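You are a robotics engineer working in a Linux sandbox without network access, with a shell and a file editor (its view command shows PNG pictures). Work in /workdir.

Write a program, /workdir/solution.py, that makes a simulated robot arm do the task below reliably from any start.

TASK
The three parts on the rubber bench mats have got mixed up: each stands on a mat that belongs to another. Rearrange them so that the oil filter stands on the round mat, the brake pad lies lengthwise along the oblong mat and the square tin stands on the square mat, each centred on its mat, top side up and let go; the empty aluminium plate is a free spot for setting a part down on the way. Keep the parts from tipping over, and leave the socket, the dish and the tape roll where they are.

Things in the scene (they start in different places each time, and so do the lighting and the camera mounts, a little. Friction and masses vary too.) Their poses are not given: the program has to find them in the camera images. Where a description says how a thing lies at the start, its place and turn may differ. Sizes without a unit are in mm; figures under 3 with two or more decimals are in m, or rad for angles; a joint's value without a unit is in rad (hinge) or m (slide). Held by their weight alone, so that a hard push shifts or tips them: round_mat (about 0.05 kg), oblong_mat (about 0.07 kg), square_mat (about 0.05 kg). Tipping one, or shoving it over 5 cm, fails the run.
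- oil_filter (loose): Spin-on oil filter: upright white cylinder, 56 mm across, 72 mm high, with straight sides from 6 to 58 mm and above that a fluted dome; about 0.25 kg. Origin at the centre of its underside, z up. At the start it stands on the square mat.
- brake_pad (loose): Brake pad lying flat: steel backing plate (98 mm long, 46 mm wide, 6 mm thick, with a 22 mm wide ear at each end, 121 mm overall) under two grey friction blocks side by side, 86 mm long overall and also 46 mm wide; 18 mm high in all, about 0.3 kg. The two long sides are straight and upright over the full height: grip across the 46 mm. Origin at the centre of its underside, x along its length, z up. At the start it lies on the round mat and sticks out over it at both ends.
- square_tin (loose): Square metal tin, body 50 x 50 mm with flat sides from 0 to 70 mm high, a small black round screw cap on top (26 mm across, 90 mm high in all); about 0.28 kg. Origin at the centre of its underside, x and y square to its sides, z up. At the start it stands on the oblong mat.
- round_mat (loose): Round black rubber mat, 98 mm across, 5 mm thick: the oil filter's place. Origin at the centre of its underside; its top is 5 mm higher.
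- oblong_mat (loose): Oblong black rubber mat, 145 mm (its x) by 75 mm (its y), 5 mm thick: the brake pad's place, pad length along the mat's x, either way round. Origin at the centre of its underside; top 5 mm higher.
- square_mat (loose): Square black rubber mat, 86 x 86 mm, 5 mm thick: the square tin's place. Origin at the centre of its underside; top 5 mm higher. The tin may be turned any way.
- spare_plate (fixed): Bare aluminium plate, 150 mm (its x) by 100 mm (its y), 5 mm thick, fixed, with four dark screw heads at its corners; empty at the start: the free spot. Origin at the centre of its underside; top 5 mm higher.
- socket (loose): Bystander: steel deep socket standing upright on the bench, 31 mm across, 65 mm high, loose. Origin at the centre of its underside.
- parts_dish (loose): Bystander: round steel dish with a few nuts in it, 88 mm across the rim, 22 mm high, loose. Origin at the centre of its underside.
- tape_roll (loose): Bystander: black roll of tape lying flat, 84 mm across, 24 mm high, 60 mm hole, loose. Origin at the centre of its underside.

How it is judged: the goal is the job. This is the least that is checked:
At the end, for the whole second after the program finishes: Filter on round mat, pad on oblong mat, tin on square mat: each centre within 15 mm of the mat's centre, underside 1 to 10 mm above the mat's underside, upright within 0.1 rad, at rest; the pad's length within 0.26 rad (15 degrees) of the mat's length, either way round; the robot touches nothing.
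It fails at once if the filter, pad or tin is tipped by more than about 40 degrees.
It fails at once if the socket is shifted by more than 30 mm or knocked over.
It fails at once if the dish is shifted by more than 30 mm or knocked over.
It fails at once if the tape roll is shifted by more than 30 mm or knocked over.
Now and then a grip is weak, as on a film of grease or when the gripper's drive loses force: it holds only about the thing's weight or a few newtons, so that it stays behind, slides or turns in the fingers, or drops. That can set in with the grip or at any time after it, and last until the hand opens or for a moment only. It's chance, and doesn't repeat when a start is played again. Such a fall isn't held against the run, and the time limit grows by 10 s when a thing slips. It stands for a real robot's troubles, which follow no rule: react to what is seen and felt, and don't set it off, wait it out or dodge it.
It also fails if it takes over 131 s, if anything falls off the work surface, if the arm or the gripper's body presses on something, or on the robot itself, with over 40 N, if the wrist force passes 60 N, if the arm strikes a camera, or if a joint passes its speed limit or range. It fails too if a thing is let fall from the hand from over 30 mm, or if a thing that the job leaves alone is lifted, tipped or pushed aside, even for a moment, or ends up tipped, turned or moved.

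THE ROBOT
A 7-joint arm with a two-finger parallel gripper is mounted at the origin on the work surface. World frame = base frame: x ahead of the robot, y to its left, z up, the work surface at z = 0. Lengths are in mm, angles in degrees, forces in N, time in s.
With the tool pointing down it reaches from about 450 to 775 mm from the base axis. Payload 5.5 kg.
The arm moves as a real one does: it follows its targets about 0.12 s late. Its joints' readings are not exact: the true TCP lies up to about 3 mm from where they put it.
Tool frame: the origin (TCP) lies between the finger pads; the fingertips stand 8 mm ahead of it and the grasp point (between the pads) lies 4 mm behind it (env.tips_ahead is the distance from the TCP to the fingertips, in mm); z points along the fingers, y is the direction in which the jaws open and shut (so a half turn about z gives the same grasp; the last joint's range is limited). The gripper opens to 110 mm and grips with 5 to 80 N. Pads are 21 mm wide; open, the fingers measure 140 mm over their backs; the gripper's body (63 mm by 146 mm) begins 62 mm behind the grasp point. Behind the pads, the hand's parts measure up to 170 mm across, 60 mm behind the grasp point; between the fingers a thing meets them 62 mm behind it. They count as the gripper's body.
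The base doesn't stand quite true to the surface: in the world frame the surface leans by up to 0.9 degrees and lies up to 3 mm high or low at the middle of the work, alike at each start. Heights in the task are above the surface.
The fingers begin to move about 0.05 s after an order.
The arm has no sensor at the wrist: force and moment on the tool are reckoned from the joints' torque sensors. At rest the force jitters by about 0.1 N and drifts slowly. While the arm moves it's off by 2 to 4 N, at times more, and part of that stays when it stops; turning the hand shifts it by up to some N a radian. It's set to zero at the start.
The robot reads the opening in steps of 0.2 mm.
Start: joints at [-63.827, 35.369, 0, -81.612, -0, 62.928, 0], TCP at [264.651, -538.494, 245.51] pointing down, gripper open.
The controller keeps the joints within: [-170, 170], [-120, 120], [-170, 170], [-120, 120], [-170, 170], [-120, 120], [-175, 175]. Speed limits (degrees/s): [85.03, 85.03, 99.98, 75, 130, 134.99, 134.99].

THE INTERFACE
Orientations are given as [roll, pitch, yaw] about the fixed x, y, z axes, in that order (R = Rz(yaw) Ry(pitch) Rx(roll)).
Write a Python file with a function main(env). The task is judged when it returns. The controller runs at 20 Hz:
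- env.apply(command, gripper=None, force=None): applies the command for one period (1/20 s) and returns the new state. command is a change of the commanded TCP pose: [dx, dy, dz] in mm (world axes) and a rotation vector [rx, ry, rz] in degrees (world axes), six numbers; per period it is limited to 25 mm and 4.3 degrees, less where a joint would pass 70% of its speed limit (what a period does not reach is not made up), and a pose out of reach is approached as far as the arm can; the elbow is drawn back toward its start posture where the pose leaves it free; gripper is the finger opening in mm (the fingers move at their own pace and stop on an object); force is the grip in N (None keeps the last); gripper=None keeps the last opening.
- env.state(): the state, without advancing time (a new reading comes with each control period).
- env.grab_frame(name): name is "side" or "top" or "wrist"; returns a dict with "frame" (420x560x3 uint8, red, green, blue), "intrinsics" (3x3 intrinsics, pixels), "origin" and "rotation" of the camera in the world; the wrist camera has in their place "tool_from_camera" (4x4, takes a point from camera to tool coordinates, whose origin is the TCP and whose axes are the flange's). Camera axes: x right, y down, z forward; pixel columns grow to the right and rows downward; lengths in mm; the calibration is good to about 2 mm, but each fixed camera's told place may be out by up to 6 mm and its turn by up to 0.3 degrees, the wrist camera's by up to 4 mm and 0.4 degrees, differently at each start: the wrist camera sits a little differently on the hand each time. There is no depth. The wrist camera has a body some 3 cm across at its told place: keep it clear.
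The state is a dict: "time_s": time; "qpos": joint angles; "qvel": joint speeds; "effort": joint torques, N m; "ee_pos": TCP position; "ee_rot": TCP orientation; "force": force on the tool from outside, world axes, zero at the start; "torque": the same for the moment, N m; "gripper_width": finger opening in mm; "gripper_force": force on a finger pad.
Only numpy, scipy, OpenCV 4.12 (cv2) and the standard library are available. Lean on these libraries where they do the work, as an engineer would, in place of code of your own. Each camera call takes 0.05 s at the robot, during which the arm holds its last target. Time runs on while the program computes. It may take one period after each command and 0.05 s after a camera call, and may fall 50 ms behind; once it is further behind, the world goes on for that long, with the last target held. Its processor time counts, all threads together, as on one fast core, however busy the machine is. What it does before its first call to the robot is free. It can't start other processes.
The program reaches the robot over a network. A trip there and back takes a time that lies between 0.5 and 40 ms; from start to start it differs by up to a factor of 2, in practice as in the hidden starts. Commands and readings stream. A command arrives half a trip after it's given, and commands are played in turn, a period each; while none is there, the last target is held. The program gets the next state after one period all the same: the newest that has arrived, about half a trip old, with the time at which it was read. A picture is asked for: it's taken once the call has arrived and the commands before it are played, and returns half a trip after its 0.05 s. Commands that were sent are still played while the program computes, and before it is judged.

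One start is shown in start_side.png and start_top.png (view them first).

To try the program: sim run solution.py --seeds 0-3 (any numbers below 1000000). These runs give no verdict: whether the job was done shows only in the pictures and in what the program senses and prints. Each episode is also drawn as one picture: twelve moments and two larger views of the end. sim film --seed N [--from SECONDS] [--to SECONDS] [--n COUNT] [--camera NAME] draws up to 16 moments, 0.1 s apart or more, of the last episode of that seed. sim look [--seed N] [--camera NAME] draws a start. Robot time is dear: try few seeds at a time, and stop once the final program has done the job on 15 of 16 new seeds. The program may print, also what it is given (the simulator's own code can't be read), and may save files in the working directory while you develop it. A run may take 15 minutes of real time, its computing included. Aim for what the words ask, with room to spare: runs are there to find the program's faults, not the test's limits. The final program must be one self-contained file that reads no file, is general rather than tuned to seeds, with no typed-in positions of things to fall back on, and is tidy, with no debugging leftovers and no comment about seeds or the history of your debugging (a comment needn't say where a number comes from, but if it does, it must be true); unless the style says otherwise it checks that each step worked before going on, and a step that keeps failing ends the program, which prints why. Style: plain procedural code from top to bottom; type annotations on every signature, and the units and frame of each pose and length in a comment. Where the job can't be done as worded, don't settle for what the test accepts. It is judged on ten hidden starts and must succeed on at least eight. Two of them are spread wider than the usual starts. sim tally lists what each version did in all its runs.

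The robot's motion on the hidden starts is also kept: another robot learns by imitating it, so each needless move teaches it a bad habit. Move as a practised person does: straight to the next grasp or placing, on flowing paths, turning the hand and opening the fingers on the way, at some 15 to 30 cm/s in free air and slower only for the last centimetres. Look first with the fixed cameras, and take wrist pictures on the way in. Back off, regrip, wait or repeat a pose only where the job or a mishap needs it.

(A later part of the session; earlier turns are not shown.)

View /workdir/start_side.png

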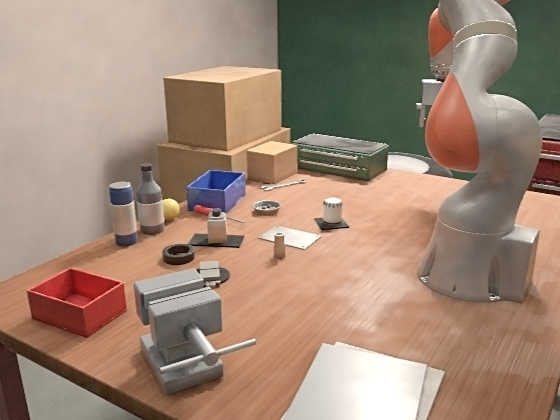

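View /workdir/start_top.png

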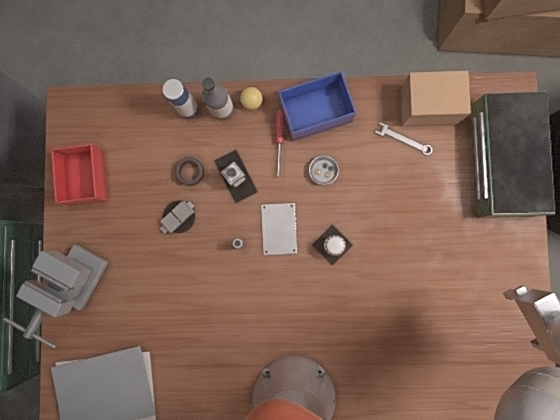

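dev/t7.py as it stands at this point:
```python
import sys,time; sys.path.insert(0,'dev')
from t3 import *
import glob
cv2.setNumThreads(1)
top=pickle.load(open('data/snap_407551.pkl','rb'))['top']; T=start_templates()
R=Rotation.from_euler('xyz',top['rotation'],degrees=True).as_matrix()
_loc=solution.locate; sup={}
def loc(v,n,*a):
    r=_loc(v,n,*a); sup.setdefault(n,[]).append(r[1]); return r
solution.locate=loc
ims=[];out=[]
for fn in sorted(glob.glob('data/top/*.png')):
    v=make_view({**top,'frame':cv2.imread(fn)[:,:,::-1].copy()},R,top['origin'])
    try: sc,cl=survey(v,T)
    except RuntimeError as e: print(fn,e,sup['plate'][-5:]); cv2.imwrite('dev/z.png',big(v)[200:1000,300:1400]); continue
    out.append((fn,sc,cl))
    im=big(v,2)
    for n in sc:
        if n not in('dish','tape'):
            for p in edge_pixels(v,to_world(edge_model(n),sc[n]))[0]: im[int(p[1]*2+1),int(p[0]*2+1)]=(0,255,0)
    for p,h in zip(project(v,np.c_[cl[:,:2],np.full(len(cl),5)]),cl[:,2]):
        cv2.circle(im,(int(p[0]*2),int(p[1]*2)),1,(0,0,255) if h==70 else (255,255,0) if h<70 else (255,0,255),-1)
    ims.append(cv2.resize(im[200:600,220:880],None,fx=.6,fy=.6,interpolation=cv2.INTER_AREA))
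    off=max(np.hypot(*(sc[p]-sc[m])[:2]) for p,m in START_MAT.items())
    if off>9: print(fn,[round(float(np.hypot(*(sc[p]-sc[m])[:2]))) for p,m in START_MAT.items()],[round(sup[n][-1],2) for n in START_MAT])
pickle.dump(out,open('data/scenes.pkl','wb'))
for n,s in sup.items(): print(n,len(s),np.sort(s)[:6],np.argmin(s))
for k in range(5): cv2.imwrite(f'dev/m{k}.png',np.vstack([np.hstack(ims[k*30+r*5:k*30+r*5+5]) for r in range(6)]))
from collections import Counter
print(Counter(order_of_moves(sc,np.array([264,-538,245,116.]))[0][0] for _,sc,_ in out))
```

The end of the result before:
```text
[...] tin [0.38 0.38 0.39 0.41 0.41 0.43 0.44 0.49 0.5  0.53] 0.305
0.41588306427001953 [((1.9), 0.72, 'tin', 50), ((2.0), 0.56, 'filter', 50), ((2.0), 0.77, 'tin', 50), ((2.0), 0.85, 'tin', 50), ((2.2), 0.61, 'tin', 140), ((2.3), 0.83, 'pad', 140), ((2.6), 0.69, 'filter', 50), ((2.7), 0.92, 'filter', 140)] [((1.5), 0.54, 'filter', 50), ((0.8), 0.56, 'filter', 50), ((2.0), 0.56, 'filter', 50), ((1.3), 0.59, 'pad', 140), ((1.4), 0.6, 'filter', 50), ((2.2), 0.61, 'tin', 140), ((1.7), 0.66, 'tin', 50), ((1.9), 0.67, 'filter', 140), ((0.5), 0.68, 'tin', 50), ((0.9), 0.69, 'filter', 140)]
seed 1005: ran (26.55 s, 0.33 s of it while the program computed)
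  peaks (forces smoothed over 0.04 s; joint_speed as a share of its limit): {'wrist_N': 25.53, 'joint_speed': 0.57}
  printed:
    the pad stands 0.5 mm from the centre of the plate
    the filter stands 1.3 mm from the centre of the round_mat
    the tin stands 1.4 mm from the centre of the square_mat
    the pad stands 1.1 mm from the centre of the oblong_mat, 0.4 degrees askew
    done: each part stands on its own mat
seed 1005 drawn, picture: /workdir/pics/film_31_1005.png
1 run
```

```bash
cd /workdir; md5sum solution.py; sim run solution.py --seeds 2000-2005
```

```text
4b08ea6f3ee69961d3a8c2e5a1b9813d  solution.py
seed 2000: ran (28.2 s, 0.33 s of it while the program computed)
  peaks (forces smoothed over 0.04 s; joint_speed as a share of its limit): {'wrist_N': 28.49, 'joint_speed': 0.53}
  printed:
    the pad stands 0.4 mm from the centre of the plate
    the filter stands 2.1 mm from the centre of the round_mat
    the tin stands 0.7 mm from the centre of the square_mat
    the pad stands 2.1 mm from the centre of the oblong_mat, 0.3 degrees askew
    done: each part stands on its own mat
seed 2001: ran (27.92 s, 0.34 s of it while the program computed)
  peaks (forces smoothed over 0.04 s; joint_speed as a share of its limit): {'wrist_N': 24.39, 'joint_speed': 0.56}
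  printed:
    the pad stands 0.6 mm from the centre of the plate
    the filter stands 0.8 mm from the centre of the round_mat
    the tin stands 1.5 mm from the centre of the square_mat
    the pad stands 1.5 mm from the centre of the oblong_mat, 0.1 degrees askew
    done: each part stands on its own mat
seed 2002: ran (30.52 s, 0.48 s of it while the program computed)
  peaks (forces smoothed over 0.04 s; joint_speed as a share of its limit): {'wrist_N': 27.14, 'joint_speed': 0.57}
  printed:
    the filter stands 0.5 mm from the centre of the plate
    the tin has slipped out of the fingers
    moving the tin to the square_mat: it is 170.0 mm from the centre of the square_mat
    the tin stands 0.6 mm from the centre of the square_mat
    the pad stands 0.3 mm from the centre of the oblong_mat, 0.1 degrees askew
    the filter stands 0.6 mm from the centre of the round_mat
    done: each part stands on its own mat
seed 2003: ran (27.85 s, 0.33 s of it while the program computed)
  peaks (forces smoothed over 0.04 s; joint_speed as a share of its limit): {'wrist_N': 24.05, 'joint_speed': 0.54}
  printed:
    the pad stands 1.0 mm from the centre of the plate
    the filter stands 0.7 mm from the centre of the round_mat
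    the tin stands 1.5 mm from the centre of the square_mat
    the pad stands 0.6 mm from the centre of the oblong_mat, 0.2 degrees askew
    done: each part stands on its own mat
seed 2004: ran (26.7 s, 0.33 s of it while the program computed)
  peaks (forces smoothed over 0.04 s; joint_speed as a share of its limit): {'wrist_N': 26.26, 'joint_speed': 0.36}
  printed:
    the pad stands 2.2 mm from the centre of the plate
    the filter stands 1.1 mm from the centre of the round_mat
    the tin stands 0.8 mm from the centre of the square_mat
    the pad stands 1.2 mm from the centre of the oblong_mat, 0.2 degrees askew
    done: each part stands on its own mat
seed 2005: ran (27.43 s, 0.31 s of it while the program computed)
  peaks (forces smoothed over 0.04 s; joint_speed as a share of its limit): {'wrist_N': 24.45, 'joint_speed': 0.58}
  printed:
    the tin stands 0.1 mm from the centre of the plate
    the pad stands 0.9 mm from the centre of the oblong_mat, 0.2 degrees askew
    the filter stands 0.4 mm from the centre of the round_mat
    the tin stands 0.4 mm from the centre of the square_mat
    done: each part stands on its own mat
seed 2000 drawn, picture: /workdir/pics/film_37_2000.png
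seed 2001 drawn, picture: /workdir/pics/film_37_2001.png
seed 2002 drawn, picture: /workdir/pics/film_37_2002.png
seed 2003 drawn, picture: /workdir/pics/film_37_2003.png
seed 2004 drawn, picture: /workdir/pics/film_37_2004.png
seed 2005 drawn, picture: /workdir/pics/film_37_2005.png
6 run
```

```bash
cd /workdir; sim run solution.py --seeds 2006-2010
```

```text
seed 2006: ran (26.56 s, 0.39 s of it while the program computed)
  peaks (forces smoothed over 0.04 s; joint_speed as a share of its limit): {'wrist_N': 23.23, 'joint_speed': 0.39}
  printed:
    the tin stands 0.2 mm from the centre of the plate
    the pad stands 0.7 mm from the centre of the oblong_mat, 0.2 degrees askew
    the filter stands 0.9 mm from the centre of the round_mat
    the tin stands 1.1 mm from the centre of the square_mat
    done: each part stands on its own mat
seed 2007: ran (29.61 s, 0.34 s of it while the program computed)
  peaks (forces smoothed over 0.04 s; joint_speed as a share of its limit): {'wrist_N': 24.58, 'joint_speed': 0.57}
  printed:
    the filter has slipped out of the fingers
    moving the filter to the plate: it is 312.4 mm from the centre of the plate
    the filter stands 0.4 mm from the centre of the plate
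    the tin stands 1.1 mm from the centre of the square_mat
    the pad stands 0.2 mm from the centre of the oblong_mat, 0.0 degrees askew
    the filter stands 0.4 mm from the centre of the round_mat
    done: each part stands on its own mat
seed 2008: ran (25.9 s, 0.33 s of it while the program computed)
  peaks (forces smoothed over 0.04 s; joint_speed as a share of its limit): {'wrist_N': 25.59, 'joint_speed': 0.51}
  printed:
    the tin stands 0.3 mm from the centre of the plate
    the pad stands 1.8 mm from the centre of the oblong_mat, 0.3 degrees askew
    the filter stands 0.2 mm from the centre of the round_mat
    the tin stands 2.0 mm from the centre of the square_mat
    done: each part stands on its own mat
seed 2009: ran (26.75 s, 0.33 s of it while the program computed)
  peaks (forces smoothed over 0.04 s; joint_speed as a share of its limit): {'wrist_N': 27.25, 'joint_speed': 0.57}
  printed:
    the tin stands 1.6 mm from the centre of the plate
    the pad stands 1.6 mm from the centre of the oblong_mat, 0.2 degrees askew
    the filter stands 0.4 mm from the centre of the round_mat
    the tin stands 1.5 mm from the centre of the square_mat
    done: each part stands on its own mat
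seed 2010: ran (26.74 s, 0.28 s of it while the program computed)
  peaks (forces smoothed over 0.04 s; joint_speed as a share of its limit): {'wrist_N': 21.86, 'joint_speed': 0.42}
  printed:
    the pad stands 1.3 mm from the centre of the plate
    the filter stands 1.1 mm from the centre of the round_mat
    the tin stands 1.9 mm from the centre of the square_mat
    the pad stands 0.5 mm from the centre of the oblong_mat, 0.1 degrees askew
    done: each part stands on its own mat
seed 2006 drawn, picture: /workdir/pics/film_42_2006.png
seed 2007 drawn, picture: /workdir/pics/film_42_2007.png
seed 2008 drawn, picture: /workdir/pics/film_42_2008.png
seed 2009 drawn, picture: /workdir/pics/film_42_2009.png
seed 2010 drawn, picture: /workdir/pics/film_42_2010.png
5 run
```

```bash
cd /workdir; sim run solution.py --seeds 2011-2015; python3 - <<'E'
import cv2,numpy as np,glob
ims=[]
for s in range(2000,2016):
    i=cv2.imread(sorted(glob.glob(f'pics/film_*_{s}.png'))[-1])
    first,last=i[60:180,30:210],i[510:630,930:1110]
    side=cv2.resize(np.vstack([first,last]),(270,360),interpolation=cv2.INTER_CUBIC)
    t=np.hstack([side,cv2.resize(i[675:,150:450],(240,360),interpolation=cv2.INTER_AREA),cv2.resize(i[760:1000,700:1100],(480,360))])
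    cv2.putText(t,str(s),(275,20),0,.6,(0,255,255),2); ims.append(t)
for k in range(2): cv2.imwrite(f'dev/m{k}.png',np.vstack([np.hstack(ims[k*8+r*2:k*8+r*2+2]) for r in range(4)]))
E
```

View /workdir/dev/m0.png

View /workdir/dev/m1.png

```text
seed 2011: ran (28.48 s, 0.47 s of it while the program computed)
  peaks (forces smoothed over 0.04 s; joint_speed as a share of its limit): {'wrist_N': 22.59, 'joint_speed': 0.58}
  printed:
    the tin has slipped out of the fingers
    moving the tin to the plate: it is 366.6 mm from the centre of the plate
    the tin stands 1.0 mm from the centre of the plate
    the pad stands 0.9 mm from the centre of the oblong_mat, 0.1 degrees askew
    the filter stands 1.0 mm from the centre of the round_mat
    the tin stands 0.4 mm from the centre of the square_mat
    done: each part stands on its own mat
seed 2012: ran (27.6 s, 0.42 s of it while the program computed)
  peaks (forces smoothed over 0.04 s; joint_speed as a share of its limit): {'wrist_N': 25.15, 'joint_speed': 0.57}
  printed:
    the tin stands 0.3 mm from the centre of the plate
    the pad stands 2.9 mm from the centre of the oblong_mat, 0.2 degrees askew
    the filter stands 1.5 mm from the centre of the round_mat
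    the tin stands 0.5 mm from the centre of the square_mat
    done: each part stands on its own mat
seed 2013: ran (29.01 s, 0.33 s of it while the program computed)
  peaks (forces smoothed over 0.04 s; joint_speed as a share of its limit): {'wrist_N': 27.11, 'joint_speed': 0.48}
  printed:
    the pad stands 0.3 mm from the centre of the plate
    the filter stands 0.3 mm from the centre of the round_mat
    the tin stands 1.8 mm from the centre of the square_mat
    the pad stands 0.9 mm from the centre of the oblong_mat, 0.1 degrees askew
    done: each part stands on its own mat
seed 2014: ran (27.21 s, 0.33 s of it while the program computed)
  peaks (forces smoothed over 0.04 s; joint_speed as a share of its limit): {'wrist_N': 19.75, 'joint_speed': 0.5}
  printed:
    the pad stands 1.0 mm from the centre of the plate
    the filter stands 0.2 mm from the centre of the round_mat
    the tin stands 0.2 mm from the centre of the square_mat
    the pad stands 0.7 mm from the centre of the oblong_mat, 0.0 degrees askew
    done: each part stands on its own mat
seed 2015: ran (25.9 s, 0.33 s of it while the program computed)
  peaks (forces smoothed over 0.04 s; joint_speed as a share of its limit): {'wrist_N': 26.17, 'joint_speed': 0.51}
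  printed:
    the filter stands 0.4 mm from the centre of the plate
    the tin stands 0.3 mm from the centre of the square_mat
    the pad stands 0.7 mm from the centre of the oblong_mat, 0.3 degrees askew
    the filter stands 0.7 mm from the centre of the round_mat
    done: each part stands on its own mat
seed 2011 drawn, picture: /workdir/pics/film_47_2011.png
seed 2012 drawn, picture: /workdir/pics/film_47_2012.png
seed 2013 drawn, picture: /workdir/pics/film_47_2013.png
seed 2014 drawn, picture: /workdir/pics/film_47_2014.png
seed 2015 drawn, picture: /workdir/pics/film_47_2015.png
5 run
```

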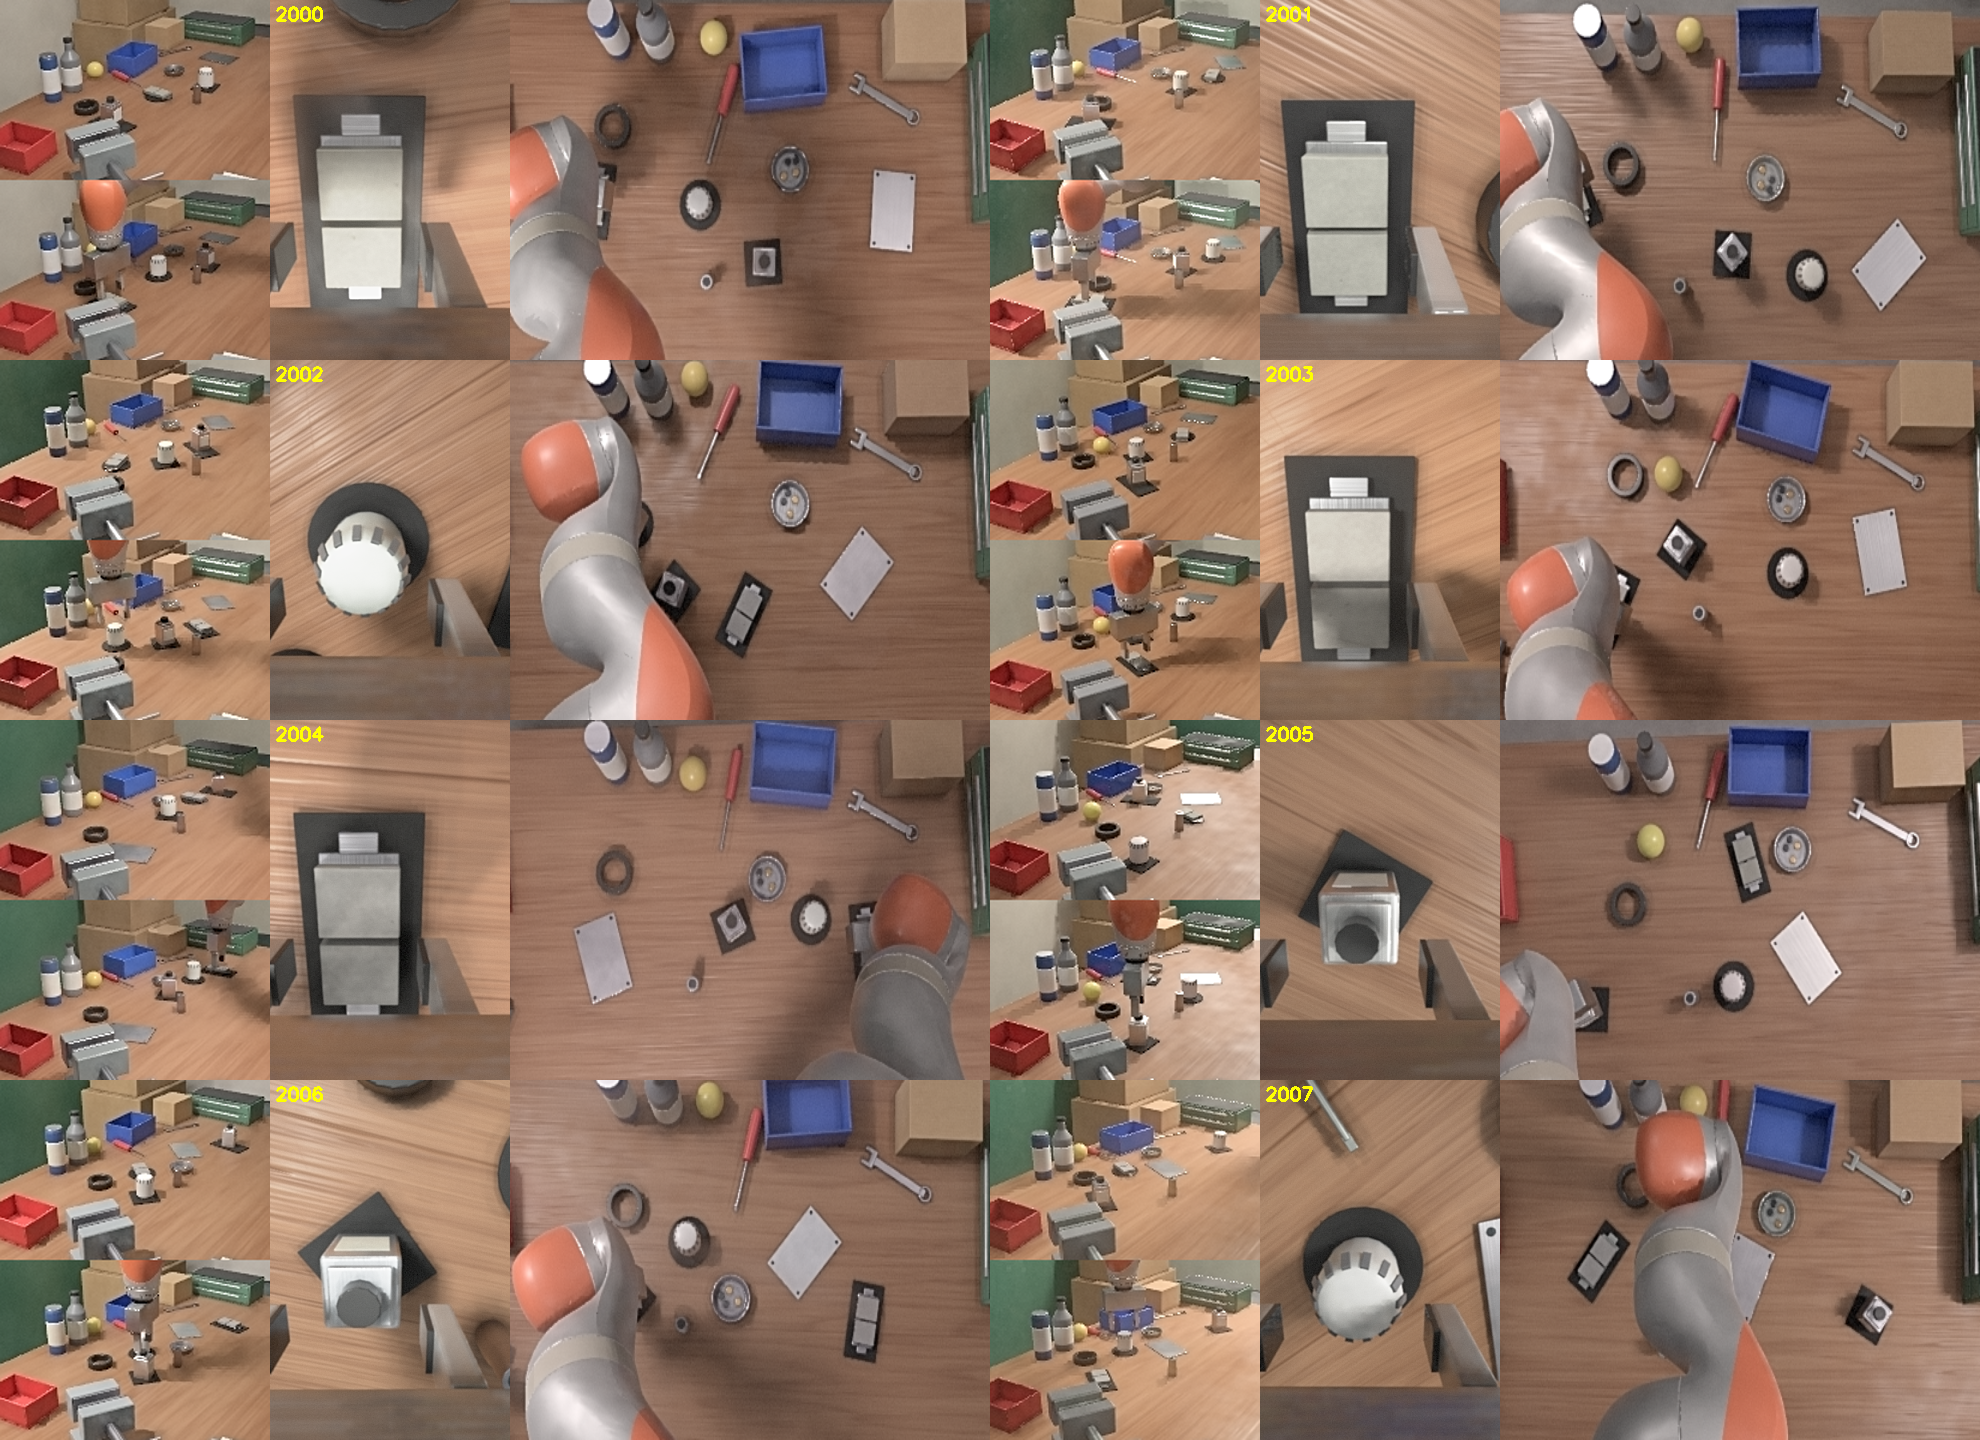

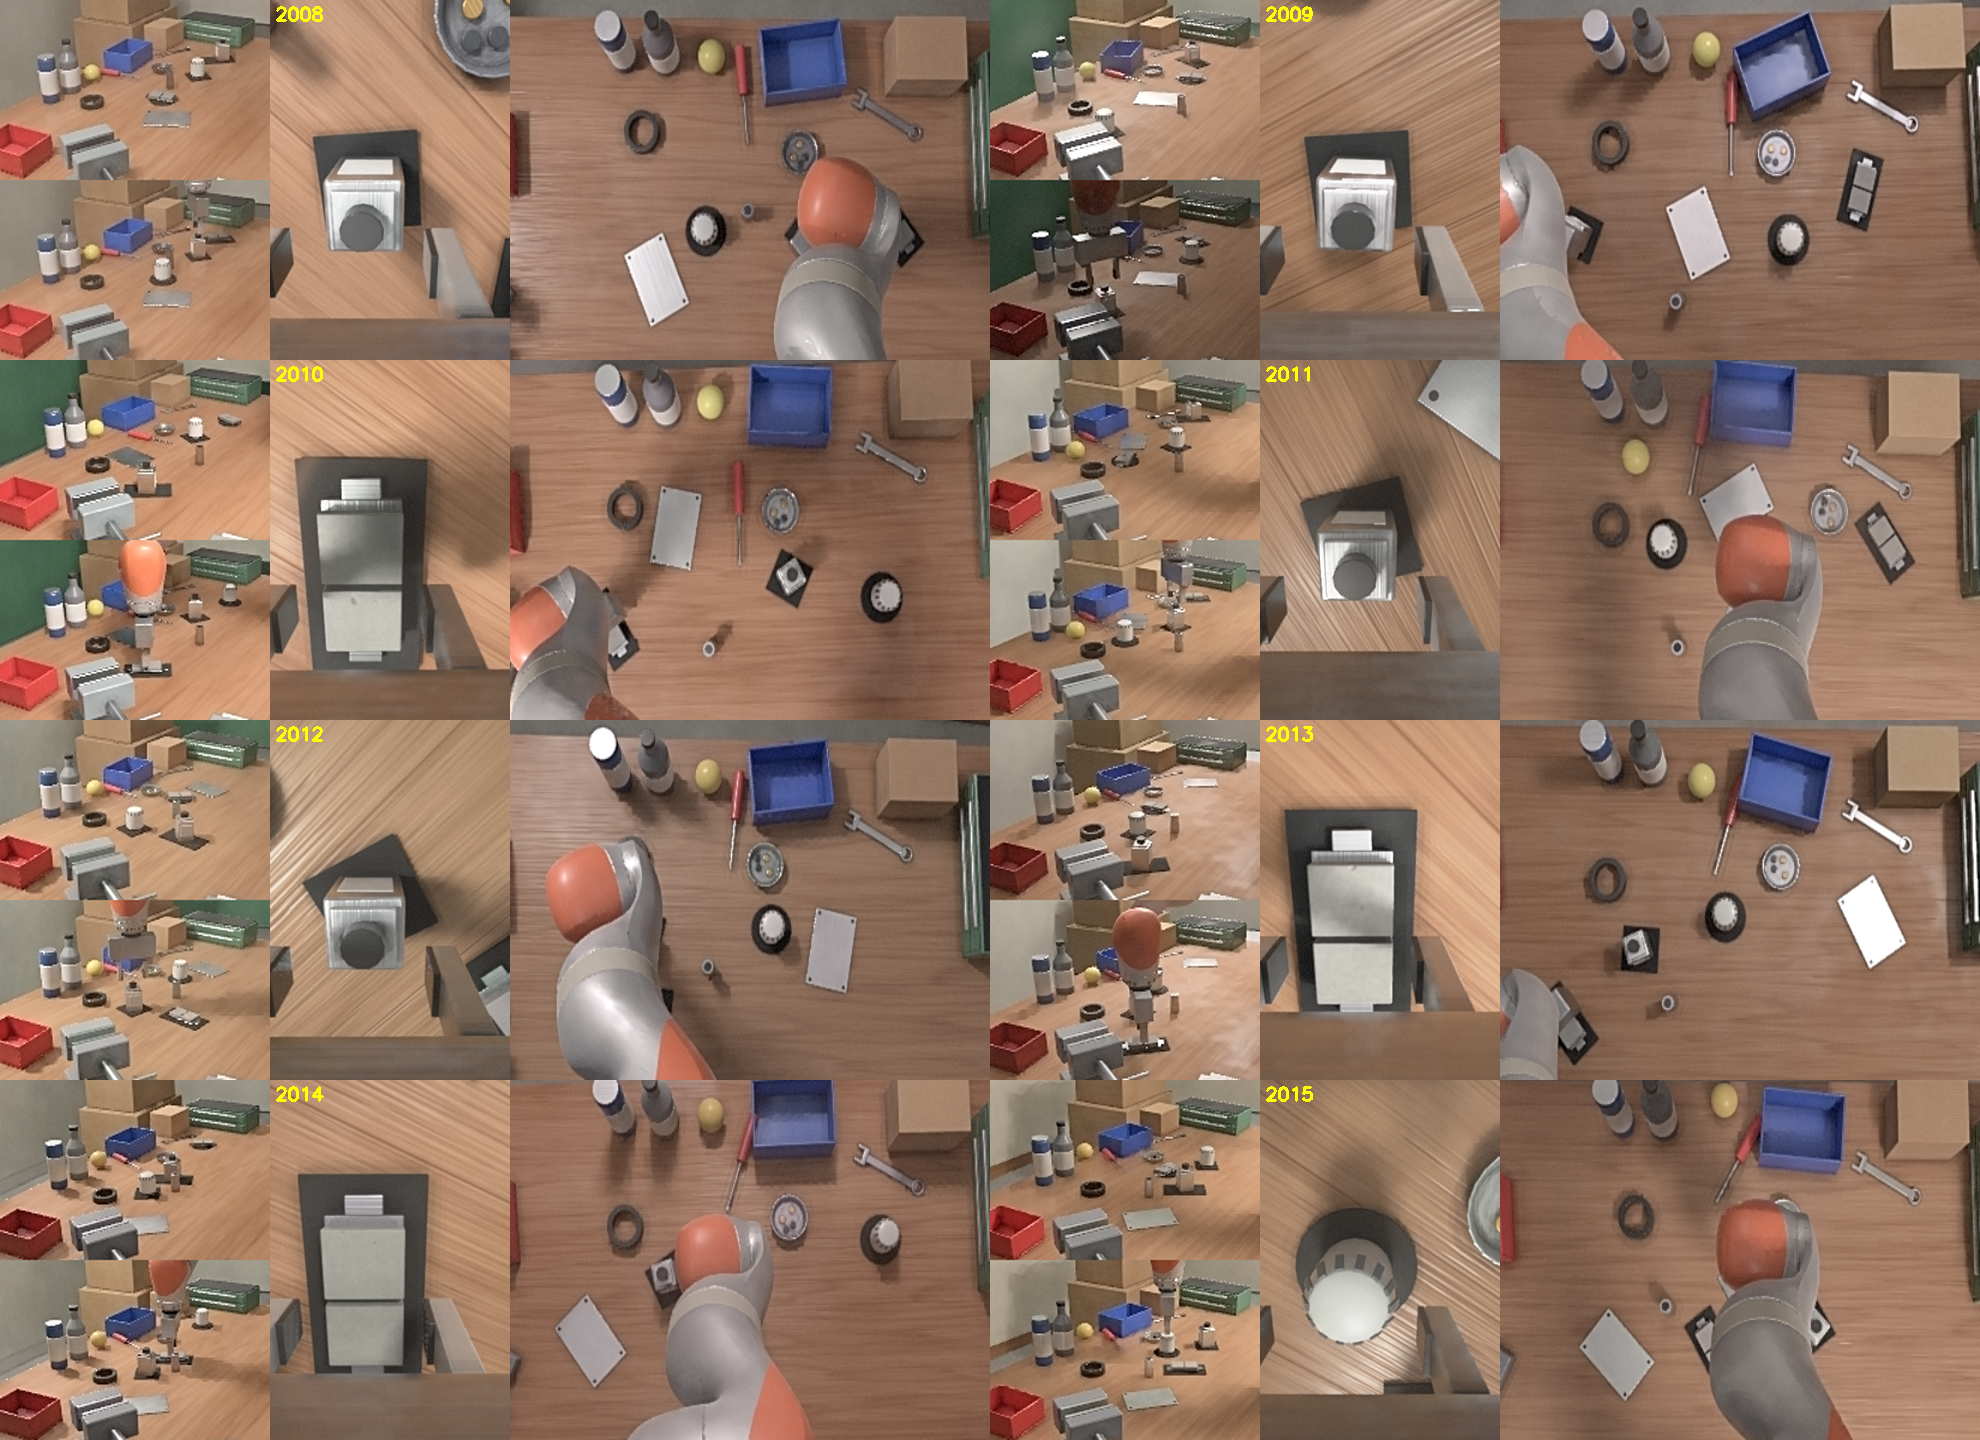

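```bash
cd /workdir; md5sum solution.py; wc -l solution.py; python3 - <<'E'
import ast
t=ast.parse(open('solution.py').read())
print([f.name for f in ast.walk(t) if isinstance(f,ast.FunctionDef) and (f.returns is None or any(a.annotation is None for a in f.args.args))])
E
grep -nE "open\(|pickle|DEV|seed|OPP|G0" solution.py; sim tally
```

```text
4b08ea6f3ee69961d3a8c2e5a1b9813d  solution.py
888 solution.py
[]
version 1, dev/snap.py: 2 runs, on seeds 0-1; peak wrist force 0 N, highest fall 0 mm, largest shift of a thing to be left alone 0 mm
version 2, dev/hover.py: 2 runs, on seeds 0-1; peak wrist force 2 N, highest fall 0 mm, largest shift of a thing to be left alone 0 mm
version 3, dev/run.py: 1 runs, on seeds 0; peak wrist force 42 N, highest fall 0 mm, largest shift of a thing to be left alone 0 mm
version 4, dev/run.py: 4 runs, on seeds 1-4; peak wrist force 27 N, highest fall 0 mm, largest shift of a thing to be left alone 0 mm
version 5, dev/run.py: 4 runs, on seeds 100-103; peak wrist force 27 N, highest fall 1 mm, largest shift of a thing to be left alone 0 mm
version 6, dev/run.py: 4 runs, on seeds 116,173,208,219; peak wrist force 25 N, highest fall 0 mm, largest shift of a thing to be left alone 0 mm
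version 7, dev/run_drop.py: 2 runs, on seeds 5-6; peak wrist force 31 N, highest fall 86 mm, largest shift of a thing to be left alone 0 mm
version 8, solution.py: 10 runs, on seeds 1000-1009; peak wrist force 29 N, highest fall 0 mm, largest shift of a thing to be left alone 0 mm
version 9, dev/run.py: 1 runs, on seeds 1005; peak wrist force 24 N, highest fall 0 mm, largest shift of a thing to be left alone 0 mm
version 10, solution.py as it stands: 17 runs, on seeds 1005,2000-2015; peak wrist force 28 N, highest fall 0 mm, largest shift of a thing to be left alone 0 mm
```

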